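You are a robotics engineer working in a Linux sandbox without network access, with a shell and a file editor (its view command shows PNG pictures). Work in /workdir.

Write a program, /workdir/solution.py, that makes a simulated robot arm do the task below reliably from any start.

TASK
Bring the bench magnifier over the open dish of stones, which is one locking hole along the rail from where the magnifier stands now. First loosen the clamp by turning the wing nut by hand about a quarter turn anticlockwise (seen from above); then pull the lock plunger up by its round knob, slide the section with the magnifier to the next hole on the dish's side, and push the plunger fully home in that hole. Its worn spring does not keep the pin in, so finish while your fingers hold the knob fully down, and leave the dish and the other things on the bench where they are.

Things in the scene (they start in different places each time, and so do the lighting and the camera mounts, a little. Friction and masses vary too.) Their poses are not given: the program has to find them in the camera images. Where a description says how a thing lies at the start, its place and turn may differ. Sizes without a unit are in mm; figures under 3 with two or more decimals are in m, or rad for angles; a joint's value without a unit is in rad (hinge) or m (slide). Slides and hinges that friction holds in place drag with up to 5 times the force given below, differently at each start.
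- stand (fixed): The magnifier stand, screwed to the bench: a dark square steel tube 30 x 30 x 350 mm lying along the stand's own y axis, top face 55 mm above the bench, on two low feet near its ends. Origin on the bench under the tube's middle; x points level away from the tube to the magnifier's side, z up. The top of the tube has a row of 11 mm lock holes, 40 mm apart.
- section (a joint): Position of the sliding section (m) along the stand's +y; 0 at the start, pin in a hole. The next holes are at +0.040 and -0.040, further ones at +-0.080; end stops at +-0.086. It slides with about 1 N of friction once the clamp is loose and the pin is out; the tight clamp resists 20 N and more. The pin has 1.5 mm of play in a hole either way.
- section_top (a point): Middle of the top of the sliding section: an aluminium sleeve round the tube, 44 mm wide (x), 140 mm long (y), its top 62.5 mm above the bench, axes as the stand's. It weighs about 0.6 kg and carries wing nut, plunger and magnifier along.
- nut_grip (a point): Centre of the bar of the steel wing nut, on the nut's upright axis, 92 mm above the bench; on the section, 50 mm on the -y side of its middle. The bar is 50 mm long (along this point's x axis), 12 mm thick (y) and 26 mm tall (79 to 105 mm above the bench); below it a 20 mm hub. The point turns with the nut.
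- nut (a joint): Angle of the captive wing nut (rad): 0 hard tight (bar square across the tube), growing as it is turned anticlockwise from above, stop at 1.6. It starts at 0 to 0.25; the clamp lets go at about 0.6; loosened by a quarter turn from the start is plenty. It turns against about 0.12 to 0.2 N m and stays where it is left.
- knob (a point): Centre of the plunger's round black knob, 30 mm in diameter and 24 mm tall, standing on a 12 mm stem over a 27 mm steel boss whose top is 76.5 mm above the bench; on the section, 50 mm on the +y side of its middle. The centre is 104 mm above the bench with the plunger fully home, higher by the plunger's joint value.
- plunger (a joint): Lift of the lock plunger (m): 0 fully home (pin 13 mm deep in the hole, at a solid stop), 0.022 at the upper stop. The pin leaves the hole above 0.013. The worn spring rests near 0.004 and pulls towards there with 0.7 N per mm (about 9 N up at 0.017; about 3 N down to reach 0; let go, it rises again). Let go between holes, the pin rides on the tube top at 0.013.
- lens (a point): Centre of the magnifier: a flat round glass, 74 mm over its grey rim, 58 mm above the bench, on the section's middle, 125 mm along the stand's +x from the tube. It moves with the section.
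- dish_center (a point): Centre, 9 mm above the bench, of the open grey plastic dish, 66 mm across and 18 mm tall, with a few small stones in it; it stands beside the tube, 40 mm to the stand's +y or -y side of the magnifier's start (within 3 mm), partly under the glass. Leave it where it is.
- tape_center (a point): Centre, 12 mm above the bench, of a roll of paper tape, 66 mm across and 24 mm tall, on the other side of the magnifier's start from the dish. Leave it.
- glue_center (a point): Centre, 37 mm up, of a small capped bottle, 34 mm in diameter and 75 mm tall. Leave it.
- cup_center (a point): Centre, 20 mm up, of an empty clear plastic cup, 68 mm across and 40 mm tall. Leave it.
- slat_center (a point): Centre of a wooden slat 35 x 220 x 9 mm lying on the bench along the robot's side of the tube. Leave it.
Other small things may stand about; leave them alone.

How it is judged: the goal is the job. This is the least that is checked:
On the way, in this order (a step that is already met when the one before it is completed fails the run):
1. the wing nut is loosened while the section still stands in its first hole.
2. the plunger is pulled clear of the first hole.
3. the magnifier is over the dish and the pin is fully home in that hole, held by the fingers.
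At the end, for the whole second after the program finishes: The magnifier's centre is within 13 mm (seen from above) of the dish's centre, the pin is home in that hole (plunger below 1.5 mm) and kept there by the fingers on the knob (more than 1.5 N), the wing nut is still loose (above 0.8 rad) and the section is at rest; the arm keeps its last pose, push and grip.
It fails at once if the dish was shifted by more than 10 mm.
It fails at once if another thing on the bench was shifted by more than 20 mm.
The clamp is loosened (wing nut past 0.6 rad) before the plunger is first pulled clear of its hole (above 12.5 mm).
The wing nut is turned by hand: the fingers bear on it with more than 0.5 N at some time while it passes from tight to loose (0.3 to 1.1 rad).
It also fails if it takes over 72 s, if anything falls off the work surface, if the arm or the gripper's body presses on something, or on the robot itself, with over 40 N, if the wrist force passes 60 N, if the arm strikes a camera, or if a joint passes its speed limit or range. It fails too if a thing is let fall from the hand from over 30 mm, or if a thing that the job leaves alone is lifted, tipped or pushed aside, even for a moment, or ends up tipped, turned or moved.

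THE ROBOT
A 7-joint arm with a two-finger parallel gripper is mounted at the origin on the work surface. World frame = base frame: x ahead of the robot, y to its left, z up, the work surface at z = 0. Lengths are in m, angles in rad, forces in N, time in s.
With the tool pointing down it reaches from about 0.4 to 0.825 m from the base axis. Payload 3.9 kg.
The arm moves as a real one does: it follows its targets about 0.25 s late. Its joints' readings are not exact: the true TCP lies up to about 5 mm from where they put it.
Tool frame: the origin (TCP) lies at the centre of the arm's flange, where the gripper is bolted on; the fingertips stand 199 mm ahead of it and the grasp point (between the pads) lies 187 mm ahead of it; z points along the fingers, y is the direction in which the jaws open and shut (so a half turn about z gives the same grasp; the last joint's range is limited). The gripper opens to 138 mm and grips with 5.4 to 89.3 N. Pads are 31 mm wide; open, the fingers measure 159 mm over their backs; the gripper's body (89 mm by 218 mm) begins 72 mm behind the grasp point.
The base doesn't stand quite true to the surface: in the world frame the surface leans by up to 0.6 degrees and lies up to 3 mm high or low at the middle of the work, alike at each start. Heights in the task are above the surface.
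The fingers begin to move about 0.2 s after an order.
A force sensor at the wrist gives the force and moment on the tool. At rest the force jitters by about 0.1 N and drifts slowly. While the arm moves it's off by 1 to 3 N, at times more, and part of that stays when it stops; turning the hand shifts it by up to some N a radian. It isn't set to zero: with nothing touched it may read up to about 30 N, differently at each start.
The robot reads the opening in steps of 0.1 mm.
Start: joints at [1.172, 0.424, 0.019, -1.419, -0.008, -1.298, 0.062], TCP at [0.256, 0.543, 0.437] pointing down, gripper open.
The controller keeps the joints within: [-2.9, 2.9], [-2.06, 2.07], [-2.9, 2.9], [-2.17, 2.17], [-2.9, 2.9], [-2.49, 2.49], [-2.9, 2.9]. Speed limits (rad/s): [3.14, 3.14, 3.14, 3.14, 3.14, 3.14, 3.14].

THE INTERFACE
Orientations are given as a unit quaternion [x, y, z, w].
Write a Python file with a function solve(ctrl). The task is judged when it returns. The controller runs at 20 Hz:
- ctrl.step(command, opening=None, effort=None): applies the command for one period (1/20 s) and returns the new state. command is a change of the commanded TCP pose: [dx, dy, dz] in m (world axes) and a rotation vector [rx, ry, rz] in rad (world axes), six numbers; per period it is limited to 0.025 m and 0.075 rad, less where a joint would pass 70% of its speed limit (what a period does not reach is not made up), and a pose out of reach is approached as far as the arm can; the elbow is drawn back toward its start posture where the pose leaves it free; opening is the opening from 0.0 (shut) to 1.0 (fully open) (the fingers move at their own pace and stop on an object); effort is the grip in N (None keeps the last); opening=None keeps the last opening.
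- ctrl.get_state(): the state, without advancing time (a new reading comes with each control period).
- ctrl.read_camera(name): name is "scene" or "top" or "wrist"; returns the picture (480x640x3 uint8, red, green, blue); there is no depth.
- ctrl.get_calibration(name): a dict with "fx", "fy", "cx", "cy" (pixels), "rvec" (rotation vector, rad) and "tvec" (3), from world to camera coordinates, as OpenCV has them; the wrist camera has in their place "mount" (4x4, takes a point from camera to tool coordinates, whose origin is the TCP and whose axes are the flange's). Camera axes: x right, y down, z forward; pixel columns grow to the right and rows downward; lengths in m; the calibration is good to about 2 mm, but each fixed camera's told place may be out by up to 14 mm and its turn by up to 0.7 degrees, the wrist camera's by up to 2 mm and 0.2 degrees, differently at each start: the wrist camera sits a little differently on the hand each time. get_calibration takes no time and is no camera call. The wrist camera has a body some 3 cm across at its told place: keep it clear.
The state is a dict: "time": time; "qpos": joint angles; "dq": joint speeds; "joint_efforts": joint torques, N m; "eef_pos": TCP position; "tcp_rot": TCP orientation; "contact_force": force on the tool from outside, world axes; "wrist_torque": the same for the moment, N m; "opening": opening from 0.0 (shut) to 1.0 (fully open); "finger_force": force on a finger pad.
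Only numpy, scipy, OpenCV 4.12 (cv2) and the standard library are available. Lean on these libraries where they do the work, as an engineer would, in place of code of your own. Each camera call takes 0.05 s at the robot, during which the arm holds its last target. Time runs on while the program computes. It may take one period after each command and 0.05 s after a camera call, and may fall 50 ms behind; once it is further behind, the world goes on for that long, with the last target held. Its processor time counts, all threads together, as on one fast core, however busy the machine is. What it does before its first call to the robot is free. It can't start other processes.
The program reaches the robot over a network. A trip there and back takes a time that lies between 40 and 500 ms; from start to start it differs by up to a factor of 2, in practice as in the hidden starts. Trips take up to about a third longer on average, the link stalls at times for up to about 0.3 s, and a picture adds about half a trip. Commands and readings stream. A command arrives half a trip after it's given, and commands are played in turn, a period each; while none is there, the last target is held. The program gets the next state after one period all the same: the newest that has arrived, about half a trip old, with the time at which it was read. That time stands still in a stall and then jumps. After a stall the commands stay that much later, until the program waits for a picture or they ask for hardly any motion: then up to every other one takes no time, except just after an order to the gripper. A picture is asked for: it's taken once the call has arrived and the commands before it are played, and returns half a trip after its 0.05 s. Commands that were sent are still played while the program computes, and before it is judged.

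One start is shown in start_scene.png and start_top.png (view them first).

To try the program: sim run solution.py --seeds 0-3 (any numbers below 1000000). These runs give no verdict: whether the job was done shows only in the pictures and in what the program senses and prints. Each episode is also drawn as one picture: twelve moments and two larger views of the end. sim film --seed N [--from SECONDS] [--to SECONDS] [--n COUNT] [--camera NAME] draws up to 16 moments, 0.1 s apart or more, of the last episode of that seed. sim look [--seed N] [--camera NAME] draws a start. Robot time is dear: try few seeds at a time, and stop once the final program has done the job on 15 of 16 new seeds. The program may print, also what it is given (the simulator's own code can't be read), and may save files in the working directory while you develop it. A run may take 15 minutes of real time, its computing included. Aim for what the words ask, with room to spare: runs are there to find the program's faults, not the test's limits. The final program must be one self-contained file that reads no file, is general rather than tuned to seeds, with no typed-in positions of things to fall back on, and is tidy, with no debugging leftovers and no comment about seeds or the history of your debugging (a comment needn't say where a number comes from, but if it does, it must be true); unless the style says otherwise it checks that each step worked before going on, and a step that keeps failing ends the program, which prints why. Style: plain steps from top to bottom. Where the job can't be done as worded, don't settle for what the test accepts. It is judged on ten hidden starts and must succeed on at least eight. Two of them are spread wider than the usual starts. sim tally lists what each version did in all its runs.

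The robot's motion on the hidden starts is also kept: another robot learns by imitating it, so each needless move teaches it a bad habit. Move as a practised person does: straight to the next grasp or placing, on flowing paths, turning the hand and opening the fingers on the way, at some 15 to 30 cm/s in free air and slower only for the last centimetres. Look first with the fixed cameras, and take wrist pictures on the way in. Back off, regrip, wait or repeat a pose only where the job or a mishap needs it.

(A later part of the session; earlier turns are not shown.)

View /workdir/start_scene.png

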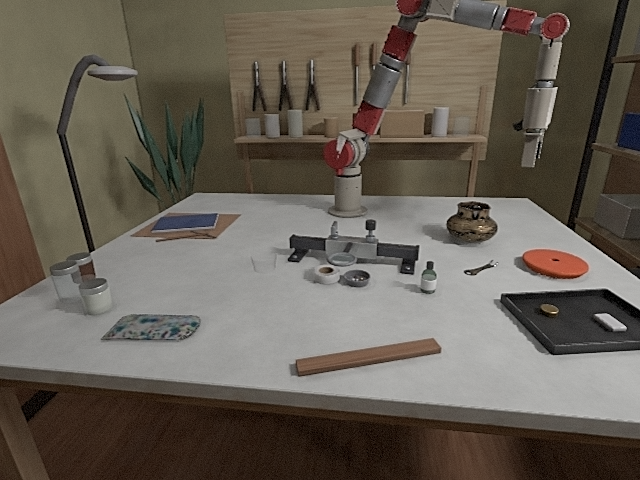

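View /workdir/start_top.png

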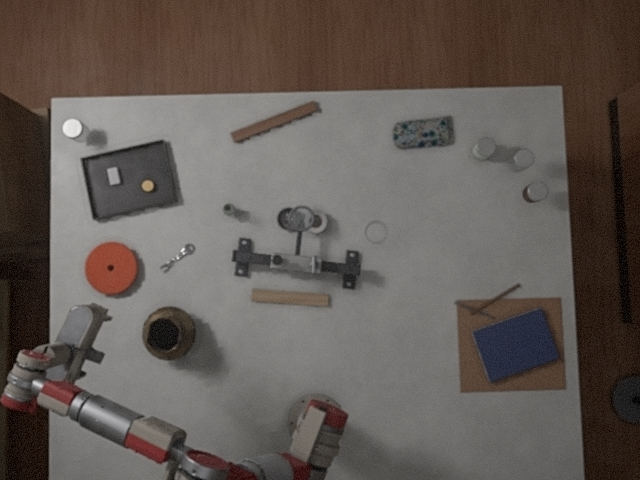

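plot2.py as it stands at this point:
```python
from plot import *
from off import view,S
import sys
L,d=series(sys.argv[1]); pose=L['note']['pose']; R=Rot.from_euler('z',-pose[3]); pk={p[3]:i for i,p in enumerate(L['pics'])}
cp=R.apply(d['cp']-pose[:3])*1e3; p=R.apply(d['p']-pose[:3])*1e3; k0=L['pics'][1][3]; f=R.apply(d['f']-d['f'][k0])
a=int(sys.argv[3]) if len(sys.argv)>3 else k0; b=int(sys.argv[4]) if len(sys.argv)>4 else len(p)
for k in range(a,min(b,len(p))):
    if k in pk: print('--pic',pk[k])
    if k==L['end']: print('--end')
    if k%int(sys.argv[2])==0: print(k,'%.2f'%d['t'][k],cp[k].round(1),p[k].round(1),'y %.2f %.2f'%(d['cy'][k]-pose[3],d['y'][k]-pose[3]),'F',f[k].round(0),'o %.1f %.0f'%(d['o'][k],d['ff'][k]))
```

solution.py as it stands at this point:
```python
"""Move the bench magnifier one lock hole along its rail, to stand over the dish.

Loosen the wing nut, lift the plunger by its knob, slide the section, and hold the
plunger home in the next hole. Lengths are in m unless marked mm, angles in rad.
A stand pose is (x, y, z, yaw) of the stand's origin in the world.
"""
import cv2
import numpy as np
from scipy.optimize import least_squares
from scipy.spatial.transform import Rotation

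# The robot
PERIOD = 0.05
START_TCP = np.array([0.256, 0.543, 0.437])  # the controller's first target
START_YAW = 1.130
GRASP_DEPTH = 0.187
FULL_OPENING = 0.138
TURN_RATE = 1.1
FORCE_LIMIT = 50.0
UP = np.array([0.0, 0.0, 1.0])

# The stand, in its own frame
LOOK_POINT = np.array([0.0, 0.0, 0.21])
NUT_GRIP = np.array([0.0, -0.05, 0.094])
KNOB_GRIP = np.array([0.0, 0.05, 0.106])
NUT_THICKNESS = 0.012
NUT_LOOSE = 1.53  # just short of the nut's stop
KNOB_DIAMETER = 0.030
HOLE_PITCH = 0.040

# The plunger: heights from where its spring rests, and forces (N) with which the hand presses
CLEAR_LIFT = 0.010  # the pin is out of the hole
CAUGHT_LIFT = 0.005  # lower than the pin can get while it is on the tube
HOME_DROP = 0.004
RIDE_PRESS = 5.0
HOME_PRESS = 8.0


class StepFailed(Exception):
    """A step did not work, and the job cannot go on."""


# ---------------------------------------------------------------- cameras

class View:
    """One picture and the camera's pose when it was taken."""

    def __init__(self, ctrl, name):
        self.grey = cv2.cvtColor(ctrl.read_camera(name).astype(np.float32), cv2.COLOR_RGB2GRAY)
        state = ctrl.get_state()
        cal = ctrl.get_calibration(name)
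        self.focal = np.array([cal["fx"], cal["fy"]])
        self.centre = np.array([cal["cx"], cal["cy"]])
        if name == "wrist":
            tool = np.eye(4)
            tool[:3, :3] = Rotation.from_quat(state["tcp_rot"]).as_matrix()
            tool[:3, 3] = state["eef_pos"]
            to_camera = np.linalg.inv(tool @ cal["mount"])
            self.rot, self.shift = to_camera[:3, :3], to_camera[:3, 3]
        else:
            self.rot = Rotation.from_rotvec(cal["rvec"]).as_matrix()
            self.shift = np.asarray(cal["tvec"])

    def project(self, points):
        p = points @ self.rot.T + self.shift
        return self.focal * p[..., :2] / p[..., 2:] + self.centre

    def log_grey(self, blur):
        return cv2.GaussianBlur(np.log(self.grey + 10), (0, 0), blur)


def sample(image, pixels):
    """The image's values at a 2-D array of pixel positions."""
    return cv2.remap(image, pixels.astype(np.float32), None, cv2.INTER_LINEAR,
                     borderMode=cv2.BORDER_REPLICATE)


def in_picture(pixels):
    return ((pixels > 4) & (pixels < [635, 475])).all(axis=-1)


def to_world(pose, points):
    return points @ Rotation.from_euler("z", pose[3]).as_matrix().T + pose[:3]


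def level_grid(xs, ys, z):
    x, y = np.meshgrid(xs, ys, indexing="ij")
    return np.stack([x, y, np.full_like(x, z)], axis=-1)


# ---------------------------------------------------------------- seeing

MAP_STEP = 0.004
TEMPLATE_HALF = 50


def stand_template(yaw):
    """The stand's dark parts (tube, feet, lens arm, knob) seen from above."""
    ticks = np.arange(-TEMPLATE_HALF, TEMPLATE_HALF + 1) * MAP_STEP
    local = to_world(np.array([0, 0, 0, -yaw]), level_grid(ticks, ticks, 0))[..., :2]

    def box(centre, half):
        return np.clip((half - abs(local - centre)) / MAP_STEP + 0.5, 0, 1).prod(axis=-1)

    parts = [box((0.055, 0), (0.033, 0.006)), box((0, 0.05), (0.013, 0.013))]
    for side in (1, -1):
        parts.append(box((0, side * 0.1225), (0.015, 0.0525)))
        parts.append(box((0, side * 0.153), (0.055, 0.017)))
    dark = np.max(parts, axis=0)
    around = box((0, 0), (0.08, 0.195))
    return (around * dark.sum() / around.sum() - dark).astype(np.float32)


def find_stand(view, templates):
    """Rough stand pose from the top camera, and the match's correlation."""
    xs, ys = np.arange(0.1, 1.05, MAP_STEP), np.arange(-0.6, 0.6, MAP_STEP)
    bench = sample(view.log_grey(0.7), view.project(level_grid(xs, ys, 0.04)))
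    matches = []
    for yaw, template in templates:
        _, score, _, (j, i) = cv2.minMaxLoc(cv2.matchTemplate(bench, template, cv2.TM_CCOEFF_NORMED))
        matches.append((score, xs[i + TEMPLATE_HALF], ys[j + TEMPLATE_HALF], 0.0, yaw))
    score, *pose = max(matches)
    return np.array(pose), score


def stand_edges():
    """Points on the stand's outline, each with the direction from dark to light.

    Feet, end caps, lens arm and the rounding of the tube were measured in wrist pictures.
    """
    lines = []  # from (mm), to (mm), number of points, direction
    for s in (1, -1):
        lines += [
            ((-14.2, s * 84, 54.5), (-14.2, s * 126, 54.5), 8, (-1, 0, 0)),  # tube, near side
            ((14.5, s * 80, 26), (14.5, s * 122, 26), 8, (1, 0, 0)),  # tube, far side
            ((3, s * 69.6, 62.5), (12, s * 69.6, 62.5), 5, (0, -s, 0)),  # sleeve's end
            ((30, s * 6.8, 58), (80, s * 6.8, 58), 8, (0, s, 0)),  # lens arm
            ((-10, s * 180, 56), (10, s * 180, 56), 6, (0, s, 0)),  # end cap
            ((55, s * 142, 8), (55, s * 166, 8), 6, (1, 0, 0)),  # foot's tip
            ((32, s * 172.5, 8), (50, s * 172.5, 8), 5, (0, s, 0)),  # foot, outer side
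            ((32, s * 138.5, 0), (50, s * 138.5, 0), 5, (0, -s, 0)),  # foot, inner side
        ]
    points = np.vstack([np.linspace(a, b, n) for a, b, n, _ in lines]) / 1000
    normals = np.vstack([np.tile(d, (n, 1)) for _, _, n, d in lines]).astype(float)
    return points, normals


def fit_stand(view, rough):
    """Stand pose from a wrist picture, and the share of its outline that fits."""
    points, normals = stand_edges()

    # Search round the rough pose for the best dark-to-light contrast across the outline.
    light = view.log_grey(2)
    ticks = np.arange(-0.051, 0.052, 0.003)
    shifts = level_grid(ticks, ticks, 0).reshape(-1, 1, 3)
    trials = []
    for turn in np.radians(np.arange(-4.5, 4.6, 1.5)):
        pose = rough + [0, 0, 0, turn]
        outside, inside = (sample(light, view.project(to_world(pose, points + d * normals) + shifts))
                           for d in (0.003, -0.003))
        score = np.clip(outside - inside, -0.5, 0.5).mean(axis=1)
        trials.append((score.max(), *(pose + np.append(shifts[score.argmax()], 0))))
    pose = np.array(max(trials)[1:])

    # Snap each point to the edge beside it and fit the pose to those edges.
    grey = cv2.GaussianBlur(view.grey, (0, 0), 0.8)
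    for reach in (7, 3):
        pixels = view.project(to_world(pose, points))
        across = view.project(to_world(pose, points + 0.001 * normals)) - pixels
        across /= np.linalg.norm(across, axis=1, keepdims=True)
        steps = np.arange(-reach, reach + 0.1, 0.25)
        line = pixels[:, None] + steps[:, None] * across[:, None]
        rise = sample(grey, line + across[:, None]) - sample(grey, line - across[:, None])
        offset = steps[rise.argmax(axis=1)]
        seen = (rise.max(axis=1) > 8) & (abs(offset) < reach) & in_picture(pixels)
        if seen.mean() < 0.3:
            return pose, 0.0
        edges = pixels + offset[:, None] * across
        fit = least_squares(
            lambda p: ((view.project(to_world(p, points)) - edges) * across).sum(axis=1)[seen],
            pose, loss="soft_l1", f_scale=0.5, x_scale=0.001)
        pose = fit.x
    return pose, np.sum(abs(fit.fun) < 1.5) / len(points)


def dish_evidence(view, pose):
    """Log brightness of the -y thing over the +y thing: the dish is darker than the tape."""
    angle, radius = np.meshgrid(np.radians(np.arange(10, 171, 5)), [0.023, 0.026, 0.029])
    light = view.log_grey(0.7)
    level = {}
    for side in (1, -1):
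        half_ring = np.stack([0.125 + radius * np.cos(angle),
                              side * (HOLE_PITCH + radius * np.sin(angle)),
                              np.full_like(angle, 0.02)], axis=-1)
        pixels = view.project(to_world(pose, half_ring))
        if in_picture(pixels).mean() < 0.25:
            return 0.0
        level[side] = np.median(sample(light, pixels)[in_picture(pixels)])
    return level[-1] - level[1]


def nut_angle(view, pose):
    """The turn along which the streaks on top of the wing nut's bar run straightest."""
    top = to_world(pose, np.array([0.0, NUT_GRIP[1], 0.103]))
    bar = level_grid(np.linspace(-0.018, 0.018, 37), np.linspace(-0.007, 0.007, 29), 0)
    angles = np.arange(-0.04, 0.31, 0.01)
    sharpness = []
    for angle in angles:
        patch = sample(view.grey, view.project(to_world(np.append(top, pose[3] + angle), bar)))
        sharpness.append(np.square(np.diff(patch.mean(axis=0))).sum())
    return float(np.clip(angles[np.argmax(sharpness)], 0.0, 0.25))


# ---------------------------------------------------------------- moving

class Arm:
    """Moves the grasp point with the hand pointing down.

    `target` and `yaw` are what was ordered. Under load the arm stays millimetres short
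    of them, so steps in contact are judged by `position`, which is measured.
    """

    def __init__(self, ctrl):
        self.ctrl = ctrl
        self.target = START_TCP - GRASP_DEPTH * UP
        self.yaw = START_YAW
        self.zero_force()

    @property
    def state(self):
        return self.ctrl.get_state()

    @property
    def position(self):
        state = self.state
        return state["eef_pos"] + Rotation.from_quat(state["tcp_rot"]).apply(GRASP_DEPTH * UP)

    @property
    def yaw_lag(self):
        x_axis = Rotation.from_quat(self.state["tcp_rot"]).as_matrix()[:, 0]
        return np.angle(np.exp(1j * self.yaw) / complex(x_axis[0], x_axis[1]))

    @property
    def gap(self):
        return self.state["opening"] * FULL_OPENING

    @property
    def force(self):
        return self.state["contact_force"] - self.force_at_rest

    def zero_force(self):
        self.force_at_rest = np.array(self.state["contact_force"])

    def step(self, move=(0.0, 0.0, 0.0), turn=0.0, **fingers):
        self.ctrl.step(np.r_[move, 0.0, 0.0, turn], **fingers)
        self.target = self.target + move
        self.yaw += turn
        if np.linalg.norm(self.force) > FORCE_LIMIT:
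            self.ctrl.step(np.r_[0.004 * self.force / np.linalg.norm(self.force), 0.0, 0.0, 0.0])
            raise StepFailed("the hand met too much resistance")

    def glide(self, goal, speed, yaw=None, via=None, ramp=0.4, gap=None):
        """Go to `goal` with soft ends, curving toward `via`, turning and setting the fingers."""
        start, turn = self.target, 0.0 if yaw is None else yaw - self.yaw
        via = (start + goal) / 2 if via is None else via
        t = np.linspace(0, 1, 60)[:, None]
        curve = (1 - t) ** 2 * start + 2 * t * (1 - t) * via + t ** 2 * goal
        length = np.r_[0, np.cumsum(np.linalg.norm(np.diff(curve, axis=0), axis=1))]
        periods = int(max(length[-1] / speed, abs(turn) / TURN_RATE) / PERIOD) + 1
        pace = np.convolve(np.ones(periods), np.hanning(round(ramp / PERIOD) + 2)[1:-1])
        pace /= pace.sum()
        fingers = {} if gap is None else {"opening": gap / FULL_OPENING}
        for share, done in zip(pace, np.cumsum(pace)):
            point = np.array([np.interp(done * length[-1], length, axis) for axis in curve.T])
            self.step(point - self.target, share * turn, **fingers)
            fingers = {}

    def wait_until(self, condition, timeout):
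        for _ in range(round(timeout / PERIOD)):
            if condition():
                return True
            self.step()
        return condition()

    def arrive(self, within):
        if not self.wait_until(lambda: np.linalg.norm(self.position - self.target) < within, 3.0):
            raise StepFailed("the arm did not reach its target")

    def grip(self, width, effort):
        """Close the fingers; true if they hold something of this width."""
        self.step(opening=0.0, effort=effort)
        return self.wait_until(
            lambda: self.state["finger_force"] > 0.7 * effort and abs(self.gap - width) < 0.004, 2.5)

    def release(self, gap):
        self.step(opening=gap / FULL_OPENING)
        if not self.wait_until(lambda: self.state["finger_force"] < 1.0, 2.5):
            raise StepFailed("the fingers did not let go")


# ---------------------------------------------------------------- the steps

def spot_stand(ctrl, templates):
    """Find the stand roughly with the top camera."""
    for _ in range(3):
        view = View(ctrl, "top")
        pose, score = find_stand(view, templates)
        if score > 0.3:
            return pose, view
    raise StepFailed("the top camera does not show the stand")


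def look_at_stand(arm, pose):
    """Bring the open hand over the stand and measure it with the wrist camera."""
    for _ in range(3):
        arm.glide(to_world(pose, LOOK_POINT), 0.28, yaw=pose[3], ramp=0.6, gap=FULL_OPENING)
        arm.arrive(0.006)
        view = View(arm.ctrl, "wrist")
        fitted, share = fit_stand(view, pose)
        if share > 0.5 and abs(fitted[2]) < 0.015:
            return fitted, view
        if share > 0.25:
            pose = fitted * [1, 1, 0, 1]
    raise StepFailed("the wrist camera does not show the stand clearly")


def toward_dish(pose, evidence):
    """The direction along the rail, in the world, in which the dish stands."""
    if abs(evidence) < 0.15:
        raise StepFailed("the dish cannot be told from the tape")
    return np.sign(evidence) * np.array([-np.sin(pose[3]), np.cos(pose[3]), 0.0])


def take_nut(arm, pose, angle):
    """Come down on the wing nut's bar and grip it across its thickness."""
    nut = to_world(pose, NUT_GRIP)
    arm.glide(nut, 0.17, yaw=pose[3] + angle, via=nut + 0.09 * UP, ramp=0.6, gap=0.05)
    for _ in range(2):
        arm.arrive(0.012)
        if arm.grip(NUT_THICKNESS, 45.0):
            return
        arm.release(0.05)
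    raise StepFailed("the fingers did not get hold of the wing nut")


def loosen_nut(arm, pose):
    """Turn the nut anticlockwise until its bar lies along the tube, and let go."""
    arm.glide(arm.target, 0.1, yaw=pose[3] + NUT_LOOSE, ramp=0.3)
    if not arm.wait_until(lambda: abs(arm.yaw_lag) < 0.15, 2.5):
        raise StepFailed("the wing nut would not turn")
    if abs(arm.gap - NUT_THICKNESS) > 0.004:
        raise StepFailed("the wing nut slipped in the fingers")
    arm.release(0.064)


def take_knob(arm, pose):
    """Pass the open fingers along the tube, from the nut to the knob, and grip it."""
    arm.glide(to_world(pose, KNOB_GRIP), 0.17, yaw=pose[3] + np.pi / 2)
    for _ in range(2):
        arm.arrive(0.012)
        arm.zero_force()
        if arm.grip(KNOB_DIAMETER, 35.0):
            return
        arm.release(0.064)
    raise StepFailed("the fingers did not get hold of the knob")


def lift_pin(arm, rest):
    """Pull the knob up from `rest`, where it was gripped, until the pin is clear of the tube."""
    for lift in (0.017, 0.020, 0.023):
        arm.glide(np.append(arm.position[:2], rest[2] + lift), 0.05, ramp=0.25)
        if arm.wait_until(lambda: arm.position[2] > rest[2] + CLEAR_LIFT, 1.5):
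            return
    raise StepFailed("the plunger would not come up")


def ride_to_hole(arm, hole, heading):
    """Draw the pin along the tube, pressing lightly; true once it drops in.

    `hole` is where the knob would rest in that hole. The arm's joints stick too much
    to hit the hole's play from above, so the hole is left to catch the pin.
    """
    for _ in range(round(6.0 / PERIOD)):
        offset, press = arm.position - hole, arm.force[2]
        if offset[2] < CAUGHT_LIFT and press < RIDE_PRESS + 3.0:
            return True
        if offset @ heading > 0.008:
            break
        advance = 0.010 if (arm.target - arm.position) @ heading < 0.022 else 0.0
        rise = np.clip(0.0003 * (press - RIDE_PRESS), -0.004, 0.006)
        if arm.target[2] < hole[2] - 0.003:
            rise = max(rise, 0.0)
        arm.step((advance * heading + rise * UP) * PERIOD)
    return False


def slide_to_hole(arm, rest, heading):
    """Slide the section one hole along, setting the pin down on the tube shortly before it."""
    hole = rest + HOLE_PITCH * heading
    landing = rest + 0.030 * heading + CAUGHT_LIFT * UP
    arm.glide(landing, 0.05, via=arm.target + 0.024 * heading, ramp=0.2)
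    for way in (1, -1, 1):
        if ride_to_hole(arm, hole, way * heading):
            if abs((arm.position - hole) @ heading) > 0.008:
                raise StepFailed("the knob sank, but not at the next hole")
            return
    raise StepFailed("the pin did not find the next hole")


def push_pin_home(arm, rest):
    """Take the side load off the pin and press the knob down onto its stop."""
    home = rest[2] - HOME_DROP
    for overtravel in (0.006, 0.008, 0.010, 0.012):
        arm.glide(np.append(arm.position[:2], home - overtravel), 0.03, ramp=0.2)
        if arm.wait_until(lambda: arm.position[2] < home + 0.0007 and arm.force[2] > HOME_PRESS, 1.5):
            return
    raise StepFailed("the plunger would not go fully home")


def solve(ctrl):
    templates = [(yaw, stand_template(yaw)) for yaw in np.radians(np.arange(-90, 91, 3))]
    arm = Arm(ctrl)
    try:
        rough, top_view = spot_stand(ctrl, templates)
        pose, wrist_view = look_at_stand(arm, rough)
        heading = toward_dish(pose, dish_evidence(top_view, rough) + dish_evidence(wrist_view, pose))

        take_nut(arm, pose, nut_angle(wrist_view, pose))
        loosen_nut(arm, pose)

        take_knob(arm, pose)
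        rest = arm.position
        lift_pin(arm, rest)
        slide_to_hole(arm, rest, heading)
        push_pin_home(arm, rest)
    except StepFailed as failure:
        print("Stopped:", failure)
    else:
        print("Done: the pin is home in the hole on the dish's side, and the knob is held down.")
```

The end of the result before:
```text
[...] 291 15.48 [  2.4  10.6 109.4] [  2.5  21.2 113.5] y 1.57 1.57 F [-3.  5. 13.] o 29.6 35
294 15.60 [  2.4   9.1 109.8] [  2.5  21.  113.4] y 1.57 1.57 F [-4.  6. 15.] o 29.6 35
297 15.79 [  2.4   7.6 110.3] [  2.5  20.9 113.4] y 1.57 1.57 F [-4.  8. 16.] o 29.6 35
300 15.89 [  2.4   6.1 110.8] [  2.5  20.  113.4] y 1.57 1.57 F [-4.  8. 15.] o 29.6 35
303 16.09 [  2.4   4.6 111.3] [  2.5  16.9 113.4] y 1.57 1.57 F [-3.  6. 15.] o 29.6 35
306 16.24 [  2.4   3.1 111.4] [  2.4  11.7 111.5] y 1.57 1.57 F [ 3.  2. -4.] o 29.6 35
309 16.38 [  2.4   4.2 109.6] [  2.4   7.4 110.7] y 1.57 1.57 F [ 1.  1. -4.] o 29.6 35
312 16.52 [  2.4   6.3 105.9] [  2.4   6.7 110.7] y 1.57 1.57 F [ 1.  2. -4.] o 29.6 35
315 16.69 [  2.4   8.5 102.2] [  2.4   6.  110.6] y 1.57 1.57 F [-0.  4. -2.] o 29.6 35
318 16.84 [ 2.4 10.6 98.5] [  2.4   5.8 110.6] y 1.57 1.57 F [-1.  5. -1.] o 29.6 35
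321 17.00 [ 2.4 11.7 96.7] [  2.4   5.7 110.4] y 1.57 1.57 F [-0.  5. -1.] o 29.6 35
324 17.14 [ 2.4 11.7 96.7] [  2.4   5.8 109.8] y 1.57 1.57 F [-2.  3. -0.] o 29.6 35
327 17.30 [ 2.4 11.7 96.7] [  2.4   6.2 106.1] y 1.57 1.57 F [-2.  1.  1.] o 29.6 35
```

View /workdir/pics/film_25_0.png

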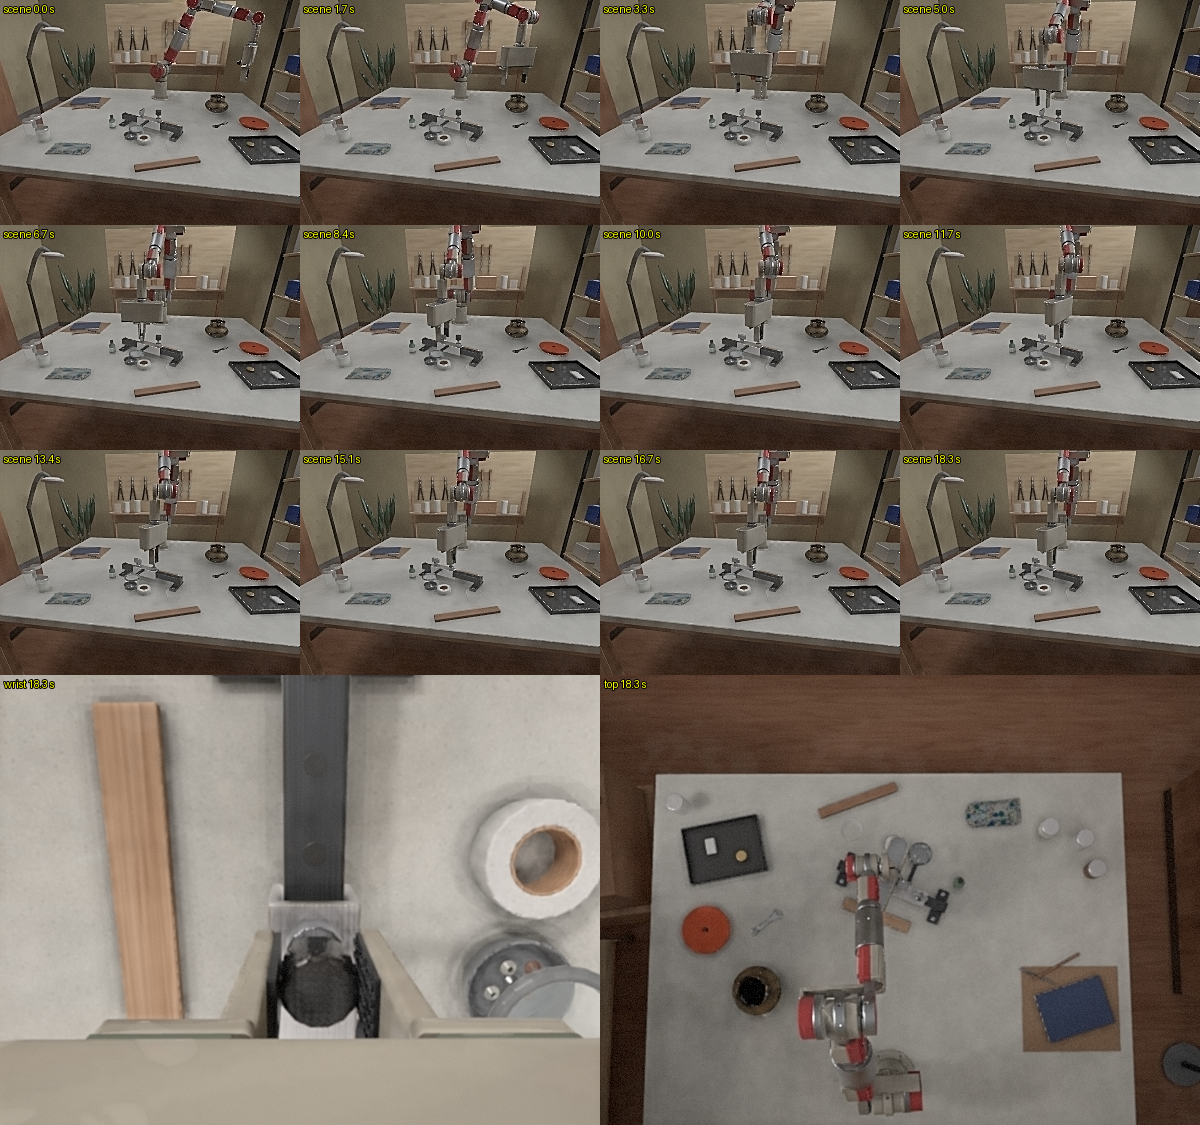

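```bash
cd /workdir; python3 - <<'E'
s=open('solution.py').read()
a=s.index('def take_knob')
s=s[:a]+'''def take_knob(arm, pose):
    """Pass the open fingers along the tube to the knob and grip it; returns where it rests."""
    arm.glide(to_world(pose, KNOB_GRIP), 0.17, yaw=pose[3] + np.pi / 2)
    for _ in range(2):
        arm.arrive(0.012)
        arm.zero_force()
        if arm.grip(KNOB_DIAMETER, 35.0):
            return np.append(arm.position[:2], arm.target[2])
        arm.release(0.064)
    raise StepFailed("the fingers did not get hold of the knob")


def lift_pin(arm, rest):
    """Pull the knob up until the pin is clear of the tube."""
    for lift in (0.018, 0.021, 0.024):
        arm.glide(np.append(arm.position[:2], rest[2] + lift), 0.05, ramp=0.25)
        if arm.wait_until(lambda: arm.position[2] > rest[2] + CLEAR_LIFT, 1.5):
            return
    raise StepFailed("the plunger would not come up")


def slide_to_hole(arm, hole, heading, run_up):
    """Slide the section until the pin dips into the next hole; true if it does.

    `hole` is where the knob would rest in that hole. The arm's joints stick too much to
    hit it from above, so the pin is set down `run_up` before it and drawn along the tube.
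    """
    landing = hole - run_up * heading
    via = np.append((landing - 0.006 * heading)[:2], arm.target[2])
    arm.glide(landing + RIDE_LIFT * UP, 0.05, via=via, ramp=0.2)

    tube_lift = TUBE_LIFT
    for _ in range(round(6.0 / PERIOD)):
        offset, press = arm.position - hole, arm.force[2]
        along, lift = offset @ heading, offset[2]
        if press > 3.0:
            tube_lift = max(tube_lift, lift)
        if abs(along) < 0.006 and lift < tube_lift - DIP and press < RIDE_PRESS[0]:
            return True
        if along > 0.008:
            break
        advance = 0.012 if along < 0.004 and -arm.force @ heading < 22.0 else 0.0
        rise = 0.0003 * (press - np.clip(press, *RIDE_PRESS))
        if arm.target[2] < hole[2] - 0.003:
            rise = max(rise, 0.0)
        arm.step((advance * heading + rise * UP) * PERIOD)
    return False


def push_pin_home(arm, hole, heading):
    """Ease off the sideways pull and press the knob down onto its stop; true if it gets there.

    The target never leads the hand by much, which bounds the force however late the readings are.
    """
    home = hole[2] - HOME_DROP
    eased = hole + 0.004 * heading
    for _ in range(round(6.0 / PERIOD)):
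        height, press = arm.position[2], arm.force[2]
        if height < home + 0.001 and press > HOME_PRESS:
            arm.pause(0.3)
            return True
        if press > 25.0:
            break
        speed = 0.025 if arm.target[2] > home - 0.005 else 0.002
        down = np.clip(arm.target[2] - (height - 0.010), 0.0, speed * PERIOD)
        arm.step(np.append(0.12 * (eased - arm.target)[:2], -down))
    return False


def move_plunger(arm, rest, heading):
    """Lift the pin, slide it one hole along and push it home; after a miss, with a longer run-up."""
    hole = rest + HOLE_PITCH * heading
    for run_up in (0.012, 0.020, 0.024):
        lift_pin(arm, rest)
        if slide_to_hole(arm, hole, heading, run_up) and push_pin_home(arm, hole, heading):
            return
        print("The pin missed the hole.")
    raise StepFailed("the pin would not go home in the next hole")


def solve(ctrl):
    templates = [(yaw, stand_template(yaw)) for yaw in np.radians(np.arange(-90, 91, 3))]
    arm = Arm(ctrl)
    try:
        rough, top_view = spot_stand(ctrl, templates)
        pose, wrist_view = look_at_stand(arm, rough)
        heading = toward_dish(pose, dish_evidence(top_view, rough) + dish_evidence(wrist_view, pose))

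        take_nut(arm, pose, nut_angle(wrist_view, pose))
        loosen_nut(arm, pose)

        rest = take_knob(arm, pose)
        move_plunger(arm, rest, heading)
    except StepFailed as failure:
        print("Stopped:", failure)
    else:
        print("Done: the pin is home in the hole on the dish's side, and the knob is held down.")
'''
a=s.index('CLEAR_LIFT ='); b=s.index('class StepFailed')
s=s[:a]+'''CLEAR_LIFT = 0.010  # the pin is out of the hole
TUBE_LIFT = 0.007  # the least at which the pin stands on the tube
RIDE_LIFT = 0.005  # ordered when setting the pin down, so that it bears on the tube
DIP = 0.0012  # a drop from the tube that shows the hole
HOME_DROP = 0.004
RIDE_PRESS = (7.0, 16.0)
HOME_PRESS = 8.0


'''+s[b:]
s=s.replace('''    def wait_until(''','''    def pause(self, seconds):
        for _ in range(round(seconds / PERIOD)):
            self.step()

    def wait_until(''').replace("score > 0.3:","score > 0.37:")
open('solution.py','w').write(s)
s=open('summ.py').read()
s=s.replace("'q4 %.2f","'drift %.2f'%np.ptp(p[e-1:,1]),'miss',blk.count('missed'),'q4 %.2f")
open('summ.py','w').write(s)
E
(cat solution.py logwrap.py; echo 'WALLS=False') > dev.py; sim run dev.py --seeds 6,114,132,100 > out.txt; grep -i -e stop -e error out.txt; python3 summ.py out.txt;  for n in $(grep -o 'log r[0-9]*' out.txt | cut -c5-); do echo $n; python3 plot2.py $n 4 205; done
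```

```text
seed 6 Done T15.4 peak 23.72 pics 2 r0.52 yaw-az -10 sc 0.61 0.89 off 9 ev 0.6 1.1 | nut 0.15->1.51 F13 | knob [ 1.5 -0.6  0.3] lift 15.9 land 28 ride F20 | end dy 42.4 dz -3.9 -4.0 Fz 17..22 drift 0.09 miss 0 q4 -1.89 q7 -1.33
seed 114 Done T16.5 peak 28.98 pics 2 r0.58 yaw-az 31 sc 0.56 0.65 off 25 ev 0.9 1.2 | nut 0.07->1.51 F11 | knob [ 1.2 -1.   0.2] lift 15.1 land 19 ride F8 | end dy 42.1 dz -4.3 -4.4 Fz 26..29 drift 0.02 miss 0 q4 -1.85 q7 -2.00
seed 132 Done T16.0 peak 33.31 pics 2 r0.48 yaw-az 26 sc 0.58 0.84 off 16 ev 0.6 0.9 | nut 0.10->1.51 F19 | knob [ 0.7 -0.4  0.5] lift 13.7 land 19 ride F17 | end dy 42.1 dz -4.4 -4.5 Fz 31..35 drift 0.15 miss 0 q4 -2.01 q7 -1.95
seed 100 Done T14.6 peak 25.51 pics 2 r0.49 yaw-az -45 sc 0.50 0.94 off 32 ev 0.6 0.8 | nut 0.20->1.50 F25 | knob [ 2.2 -0.3  0.8] lift 15.0 land 23 ride F20 | end dy 42.2 dz -4.9 -4.9 Fz 16..18 drift 0.02 miss 0 q4 -2.02 q7 -0.75
r18139438
208 11.35 [  1.5  52.9 123.9] [  1.4  49.4 118.4] y 1.57 1.57 F [ 4.  2. -9.] o 29.6 35
212 11.52 [  1.5  62.2 122.6] [  1.4  49.4 119. ] y 1.57 1.57 F [ 4.  2. -9.] o 29.6 35
216 11.75 [  1.5  70.7 118.9] [  1.4  49.4 119.8] y 1.57 1.57 F [ 3.  1. -9.] o 29.6 35
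220 11.95 [  1.5  76.8 112.3] [  1.4  52.1 121.3] y 1.57 1.57 F [  2.  -2. -11.] o 29.6 35
224 12.15 [  1.5  78.6 110.5] [  1.4  64.1 121.6] y 1.57 1.57 F [  3.  -1. -10.] o 29.6 35
228 12.22 [  1.5  81.  109.4] [  1.4  68.3 120.1] y 1.57 1.57 F [ 3. -1. -9.] o 29.6 35
232 12.53 [  1.5  83.4 108.6] [  1.5  77.1 114.3] y 1.57 1.57 F [ 1. -1. -0.] o 29.6 35
236 12.71 [  1.5  85.8 108.4] [  1.5  77.1 113.9] y 1.57 1.57 F [-1. -1. 10.] o 29.6 35
240 12.95 [  1.5  88.2 108.4] [  1.5  77.2 113.7] y 1.57 1.57 F [-4. -2. 15.] o 29.6 35
244 13.16 [  1.5  90.6 108.4] [  1.5  77.3 113.7] y 1.57 1.57 F [-5. -3. 17.] o 29.6 35
248 13.36 [  1.5  93.  108.5] [  1.5  77.6 113.6] y 1.57 1.57 F [-6. -6. 19.] o 29.6 35
252 13.56 [  1.5  95.4 108.6] [  1.5  77.8 113.6] y 1.57 1.57 F [-6. -8. 19.] o 29.6 35
256 13.76 [  1.5  97.8 108.8] [  1.5  79.2 113.6] y 1.57 1.57 F [-6. -9. 20.] o 29.6 35
260 13.95 [  1.5 100.2 109. ] [  1.5  82.9 113.3] y 1.57 1.57 F [-5. -8.  4.] o 29.6 35
264 14.16 [  1.5  98.5 105.1] [  1.5  91.6 109.5] y 1.57 1.57 F [-1. -2. -0.] o 29.6 35
268 14.35 [  1.5  96.4 100.1] [  1.5  91.8 109.4] y 1.57 1.57 F [ 0. -6. -1.] o 29.6 35
272 14.54 [ 1.5 95.2 98.4] [  1.5  91.9 108.1] y 1.57 1.57 F [-2. -7.  2.] o 29.6 35
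276 14.59 [ 1.5 94.5 97.4] [  1.5  91.9 107.4] y 1.57 1.57 F [-3. -8.  2.] o 29.6 35
280 14.95 [ 1.5 94.1 96.1] [  1.5  92.  103.2] y 1.57 1.57 F [-7. -9.  6.] o 29.6 35
284 15.16 [ 1.5 93.9 95.8] [  1.6  92.  102.5] y 1.57 1.57 F [-8. -8. 10.] o 29.6 35
288 15.33 [ 1.5 93.9 95.8] [  1.6  91.9 102.5] y 1.57 1.57 F [-9. -7. 14.] o 29.6 35
--end
292 15.54 [ 1.5 93.9 95.8] [  1.6  91.8 102.4] y 1.57 1.57 F [-11.  -6.  19.] o 29.6 35
296 15.76 [ 1.5 93.9 95.8] [  1.6  91.8 102.4] y 1.57 1.57 F [-11.  -6.  20.] o 29.6 35
300 15.96 [ 1.5 93.9 95.8] [  1.6  91.8 102.4] y 1.57 1.57 F [-11.  -6.  21.] o 29.6 35
304 16.16 [ 1.5 93.9 95.8] [  1.6  91.8 102.4] y 1.57 1.57 F [-11.  -6.  21.] o 29.6 35
308 16.34 [ 1.5 93.9 95.8] [  1.6  91.8 102.3] y 1.57 1.57 F [-11.  -6.  22.] o 29.6 35
312 16.55 [ 1.5 93.9 95.8] [  1.6  91.8 102.3] y 1.57 1.57 F [-11.  -6.  22.] o 29.6 35
316 16.73 [ 1.5 93.9 95.8] [  1.6  91.8 102.3] y 1.57 1.57 F [-10.  -6.  22.] o 29.6 35
r18140482
208 11.18 [  0.9  49.3 119.5] [  1.2  49.  106.8] y 1.57 1.57 F [ 6. -2. -2.] o 29.6 35
212 11.38 [  1.2  49.  124. ] [  1.2  49.  108.8] y 1.57 1.57 F [ 6. -2. -3.] o 29.6 35
216 11.58 [  1.2  49.  124. ] [  1.2  49.  114.6] y 1.57 1.57 F [ 7. -2. -7.] o 29.6 35
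220 11.78 [  1.2  50.5 124. ] [  1.2  49.  118.3] y 1.57 1.57 F [ 7. -3. -9.] o 29.6 35
224 11.97 [  1.2  59.5 123.1] [  1.2  49.  119.2] y 1.57 1.57 F [  7.  -3. -10.] o 29.6 35
228 12.18 [  1.2  68.3 120.1] [  1.1  49.  119.7] y 1.57 1.57 F [  8.  -3. -10.] o 29.6 35
232 12.36 [  1.2  75.3 114. ] [  1.2  50.1 121.4] y 1.57 1.57 F [  6.  -4. -11.] o 29.6 35
236 12.57 [  1.2  77.6 110.7] [  1.3  59.2 119.2] y 1.57 1.57 F [ 5. -3. -9.] o 29.6 35
240 12.78 [  1.2  80.  109.8] [  1.3  66.1 115.3] y 1.57 1.57 F [ 5. -3. -6.] o 29.6 35
244 12.97 [  1.2  82.4 109. ] [  1.3  68.2 113.9] y 1.57 1.57 F [ 4. -3. -1.] o 29.6 35
248 13.18 [  1.2  84.8 108.6] [  1.3  68.4 113.7] y 1.57 1.57 F [ 4. -4.  3.] o 29.6 35
252 13.38 [  1.2  87.2 108.4] [  1.3  68.4 113.6] y 1.57 1.57 F [ 5. -4.  5.] o 29.6 35
256 13.58 [  1.2  89.6 108.3] [  1.3  68.5 113.5] y 1.57 1.57 F [ 6. -5.  6.] o 29.6 35
260 13.78 [  1.2  92.  108.3] [  1.3  68.7 113.5] y 1.57 1.57 F [ 7. -7.  7.] o 29.6 35
264 13.97 [  1.2  94.4 108.2] [  1.3  70.1 113.5] y 1.57 1.57 F [ 7. -7.  6.] o 29.6 35
268 14.16 [  1.2  96.8 108.2] [  1.3  72.1 113.5] y 1.57 1.57 F [ 7. -8.  7.] o 29.6 35
272 14.37 [  1.2  99.2 108.2] [  1.3  74.7 113.5] y 1.57 1.57 F [ 6. -8.  7.] o 29.6 35
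276 14.57 [  1.2 101.6 108.1] [  1.3  77.2 113.5] y 1.57 1.57 F [ 6. -8.  7.] o 29.6 35
280 14.78 [  1.2 104.  108.1] [  1.4  79.7 113.5] y 1.57 1.57 F [ 6. -7.  7.] o 29.6 35
284 14.97 [  1.2 106.4 108.1] [  1.4  82.1 113.5] y 1.57 1.57 F [ 6. -7.  8.] o 29.6 35
288 15.18 [  1.2 104.3 105.5] [  1.4  91.9 110.3] y 1.57 1.57 F [ 5. -4. -2.] o 29.6 35
292 15.38 [  1.2  99.8 100.5] [  1.4  91.9 110.3] y 1.57 1.57 F [ 6. -7. -3.] o 29.6 35
296 15.58 [  1.2  97.1 100.2] [  1.5  91.9 110.1] y 1.57 1.57 F [ 5. -5. -1.] o 29.6 35
300 15.78 [ 1.2 95.4 98.8] [  1.5  91.8 107.9] y 1.57 1.57 F [ 2. -4.  1.] o 29.6 35
304 15.98 [ 1.2 94.5 96.2] [  1.5  91.5 104.7] y 1.57 1.57 F [ 3. -3.  4.] o 29.6 35
308 16.18 [ 1.2 93.9 95.8] [  1.5  91.4 102.1] y 1.57 1.57 F [ 3. -3. 10.] o 29.6 35
312 16.36 [ 1.2 93.9 95.8] [  1.5  91.2 101.9] y 1.57 1.57 F [-0.  1. 22.] o 29.5 35
--end
316 16.57 [ 1.2 93.9 95.8] [  1.5  91.1 101.9] y 1.57 1.57 F [ 0.  1. 26.] o 29.5 35
320 16.77 [ 1.2 93.9 95.8] [  1.5  91.1 101.9] y 1.57 1.57 F [-0.  1. 28.] o 29.5 35
324 16.96 [ 1.2 93.9 95.8] [  1.5  91.1 101.9] y 1.57 1.57 F [ 0.  1. 28.] o 29.5 35
328 17.18 [ 1.2 93.9 95.8] [  1.5  91.1 101.9] y 1.57 1.57 F [ 0.  1. 28.] o 29.5 35
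332 17.36 [ 1.2 93.9 95.8] [  1.5  91.1 101.9] y 1.57 1.57 F [ 0.  1. 29.] o 29.5 35
336 17.57 [ 1.2 93.9 95.8] [  1.5  91.1 101.8] y 1.57 1.57 F [ 0.  1. 29.] o 29.5 35
340 17.68 [ 1.2 93.9 95.8] [  1.5  91.1 101.8] y 1.57 1.57 F [ 0.  1. 29.] o 29.5 35
344 17.98 [ 1.2 93.9 95.8] [  1.5  91.1 101.8] y 1.57 1.57 F [ 0.  1. 29.] o 29.5 35
r18138326
208 11.43 [  0.7  49.6 124. ] [  0.6  49.5 116.5] y 1.57 1.57 F [ 5. -1. -8.] o 29.6 35
212 11.65 [  0.7  55.4 123.7] [  0.5  49.5 118.6] y 1.57 1.57 F [ 6. -2. -9.] o 29.6 35
216 11.84 [  0.7  64.5 121.9] [  0.5  49.5 119.1] y 1.57 1.57 F [  6.  -2. -10.] o 29.6 35
220 12.00 [  0.7  72.7 117.5] [  0.5  49.6 119.3] y 1.57 1.57 F [  6.  -2. -10.] o 29.6 35
224 12.25 [  0.7  77.4 111.3] [  0.6  51.  120.3] y 1.57 1.57 F [  4.  -5. -10.] o 29.6 35
228 12.43 [  0.7  79.4 110.3] [  0.6  58.1 119.2] y 1.57 1.57 F [ 2. -4. -8.] o 29.6 35
232 12.65 [  0.7  81.8 109.4] [  0.6  66.9 115.2] y 1.57 1.57 F [ 2. -3. -6.] o 29.6 35
236 12.82 [  0.7  84.2 108.9] [  0.6  70.1 113.8] y 1.57 1.57 F [ 2. -3.  6.] o 29.6 35
240 13.05 [  0.7  86.6 108.9] [  0.6  70.5 113.6] y 1.57 1.57 F [ 1. -6. 13.] o 29.6 35
244 13.26 [  0.7  89.  108.9] [  0.6  70.9 113.5] y 1.57 1.57 F [ 0. -9. 16.] o 29.6 35
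248 13.45 [  0.7  91.4 108.9] [  0.7  72.7 113.5] y 1.57 1.57 F [-1. -9. 16.] o 29.6 35
252 13.63 [  0.7  93.8 109. ] [  0.6  74.9 113.5] y 1.57 1.57 F [ 1. -8. 17.] o 29.6 35
256 13.81 [  0.7  96.2 109. ] [  0.6  77.  113.5] y 1.57 1.57 F [ 0. -8. 17.] o 29.6 35
260 14.03 [  0.7  98.6 109.1] [  0.6  79.6 113.5] y 1.57 1.57 F [ 0. -8. 17.] o 29.6 35
264 14.22 [  0.7 101.  109.1] [  0.6  82.1 113.3] y 1.57 1.57 F [ 1. -7. 17.] o 29.6 35
268 14.46 [  0.7 100.2 106.6] [  0.6  92.1 110.3] y 1.57 1.57 F [ 2. -7. -4.] o 29.6 35
272 14.63 [  0.7  97.6 101.6] [  0.6  92.1 110.7] y 1.57 1.57 F [ 4. -4. -2.] o 29.6 35
276 14.81 [  0.7  96.  100.7] [  0.6  92.2 110.8] y 1.57 1.57 F [ 4. -7. -2.] o 29.6 35
280 15.02 [  0.7  95.  100.1] [  0.6  92.1 109.9] y 1.57 1.57 F [ 4. -5. -0.] o 29.6 35
284 15.25 [ 0.7 94.4 96.8] [  0.6  92.1 105.9] y 1.57 1.57 F [ 3. -4.  3.] o 29.6 35
288 15.45 [ 0.7 94.1 96.4] [  0.6  92.1 103.9] y 1.57 1.57 F [ 2. -5.  5.] o 29.6 35
292 15.59 [ 0.7 93.9 96. ] [  0.6  92.  103. ] y 1.57 1.57 F [ 1. -4.  6.] o 29.6 35
296 15.86 [ 0.7 93.8 95.9] [  0.6  91.9 102.1] y 1.57 1.57 F [-1. -2. 26.] o 29.6 35
--end
300 16.06 [ 0.7 93.8 95.9] [  0.6  91.7 102. ] y 1.57 1.57 F [-1. -0. 31.] o 29.6 35
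304 16.26 [ 0.7 93.8 95.9] [  0.6  91.7 102. ] y 1.57 1.57 F [-1.  1. 33.] o 29.6 35
308 16.45 [ 0.7 93.8 95.9] [  0.6  91.7 102. ] y 1.57 1.57 F [-1.  1. 34.] o 29.6 35
312 16.63 [ 0.7 93.8 95.9] [  0.6  91.7 102. ] y 1.57 1.57 F [-1.  1. 34.] o 29.6 35
316 16.84 [ 0.7 93.8 95.9] [  0.6  91.7 102. ] y 1.57 1.57 F [-1.  1. 35.] o 29.6 35
320 17.05 [ 0.7 93.8 95.9] [  0.6  91.7 102. ] y 1.57 1.57 F [-1.  1. 35.] o 29.6 35
324 17.24 [ 0.7 93.8 95.9] [  0.6  91.7 102. ] y 1.57 1.57 F [-1.  1. 35.] o 29.6 35
328 17.42 [ 0.7 93.8 95.9] [  0.6  91.7 102. ] y 1.57 1.57 F [-1.  1. 35.] o 29.6 35
r18136385
208 11.28 [  2.2  57.9 123.5] [  2.2  49.6 117.7] y 1.57 1.57 F [ 5.  5. -9.] o 29.6 35
212 11.50 [  2.2  66.9 121.1] [  2.2  49.6 118.3] y 1.57 1.57 F [ 5.  4. -9.] o 29.6 35
216 11.67 [  2.2  74.5 115.9] [  2.2  49.7 120.1] y 1.57 1.57 F [  3.  -1. -11.] o 29.6 35
220 11.89 [  2.2  77.7 111. ] [  2.3  52.5 121.1] y 1.57 1.56 F [ -1.  -7. -10.] o 29.6 35
224 12.08 [  2.2  80.1 110. ] [  2.2  63.1 118. ] y 1.57 1.56 F [-1. -6. -8.] o 29.6 35
228 12.29 [  2.2  82.5 109.2] [  2.2  73.6 113.9] y 1.57 1.57 F [-1. -5. -1.] o 29.6 35
232 12.50 [  2.2  84.9 109. ] [  2.3  74.9 113.5] y 1.57 1.57 F [ -5. -10.  11.] o 29.6 35
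236 12.66 [  2.2  87.3 109. ] [  2.3  75.8 113.3] y 1.57 1.56 F [ -8. -12.  15.] o 29.6 35
240 12.90 [  2.2  89.7 109.2] [  2.3  78.4 113.2] y 1.57 1.57 F [ -9. -14.  19.] o 29.6 35
244 13.08 [  2.2  92.1 109.4] [  2.3  80.3 113.2] y 1.57 1.57 F [ -9. -15.  20.] o 29.6 35
248 13.25 [  2.2  93.9 108.1] [  2.1  88.5 110.7] y 1.57 1.57 F [ 2. -4. -4.] o 29.6 35
252 13.47 [  2.2  93.8 103.1] [  2.2  90.7 109.7] y 1.57 1.57 F [-0. -5. -2.] o 29.6 35
256 13.70 [ 2.2 93.8 99.1] [  2.2  91.7 108.6] y 1.57 1.57 F [-1. -6. -0.] o 29.6 35
260 13.88 [ 2.2 93.8 96.8] [  2.2  91.7 106.1] y 1.57 1.57 F [-2. -6.  1.] o 29.6 35
264 14.09 [ 2.2 93.8 96.4] [  2.2  91.8 103.2] y 1.57 1.57 F [-4. -9.  4.] o 29.6 35
268 14.29 [ 2.2 93.7 96.1] [  2.2  91.9 102. ] y 1.57 1.57 F [ -7. -12.  11.] o 29.6 35
272 14.50 [ 2.2 93.7 96.1] [  2.2  92.  102. ] y 1.57 1.57 F [ -9. -13.  15.] o 29.6 35
--end
276 14.70 [ 2.2 93.7 96.1] [  2.2  92.  102. ] y 1.57 1.57 F [ -9. -13.  17.] o 29.6 35
280 14.89 [ 2.2 93.7 96.1] [  2.2  92.  102. ] y 1.57 1.57 F [ -9. -13.  17.] o 29.6 35
284 15.10 [ 2.2 93.7 96.1] [  2.2  92.  102. ] y 1.57 1.57 F [ -9. -13.  17.] o 29.6 35
288 15.29 [ 2.2 93.7 96.1] [  2.2  92.  102. ] y 1.57 1.57 F [ -9. -13.  17.] o 29.6 35
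292 15.49 [ 2.2 93.7 96.1] [  2.2  92.  102. ] y 1.57 1.57 F [ -9. -12.  17.] o 29.6 35
296 15.68 [ 2.2 93.7 96.1] [  2.2  92.  101.9] y 1.57 1.57 F [ -9. -12.  18.] o 29.6 35
300 15.90 [ 2.2 93.7 96.1] [  2.2  92.  101.9] y 1.57 1.57 F [ -9. -12.  18.] o 29.6 35
```

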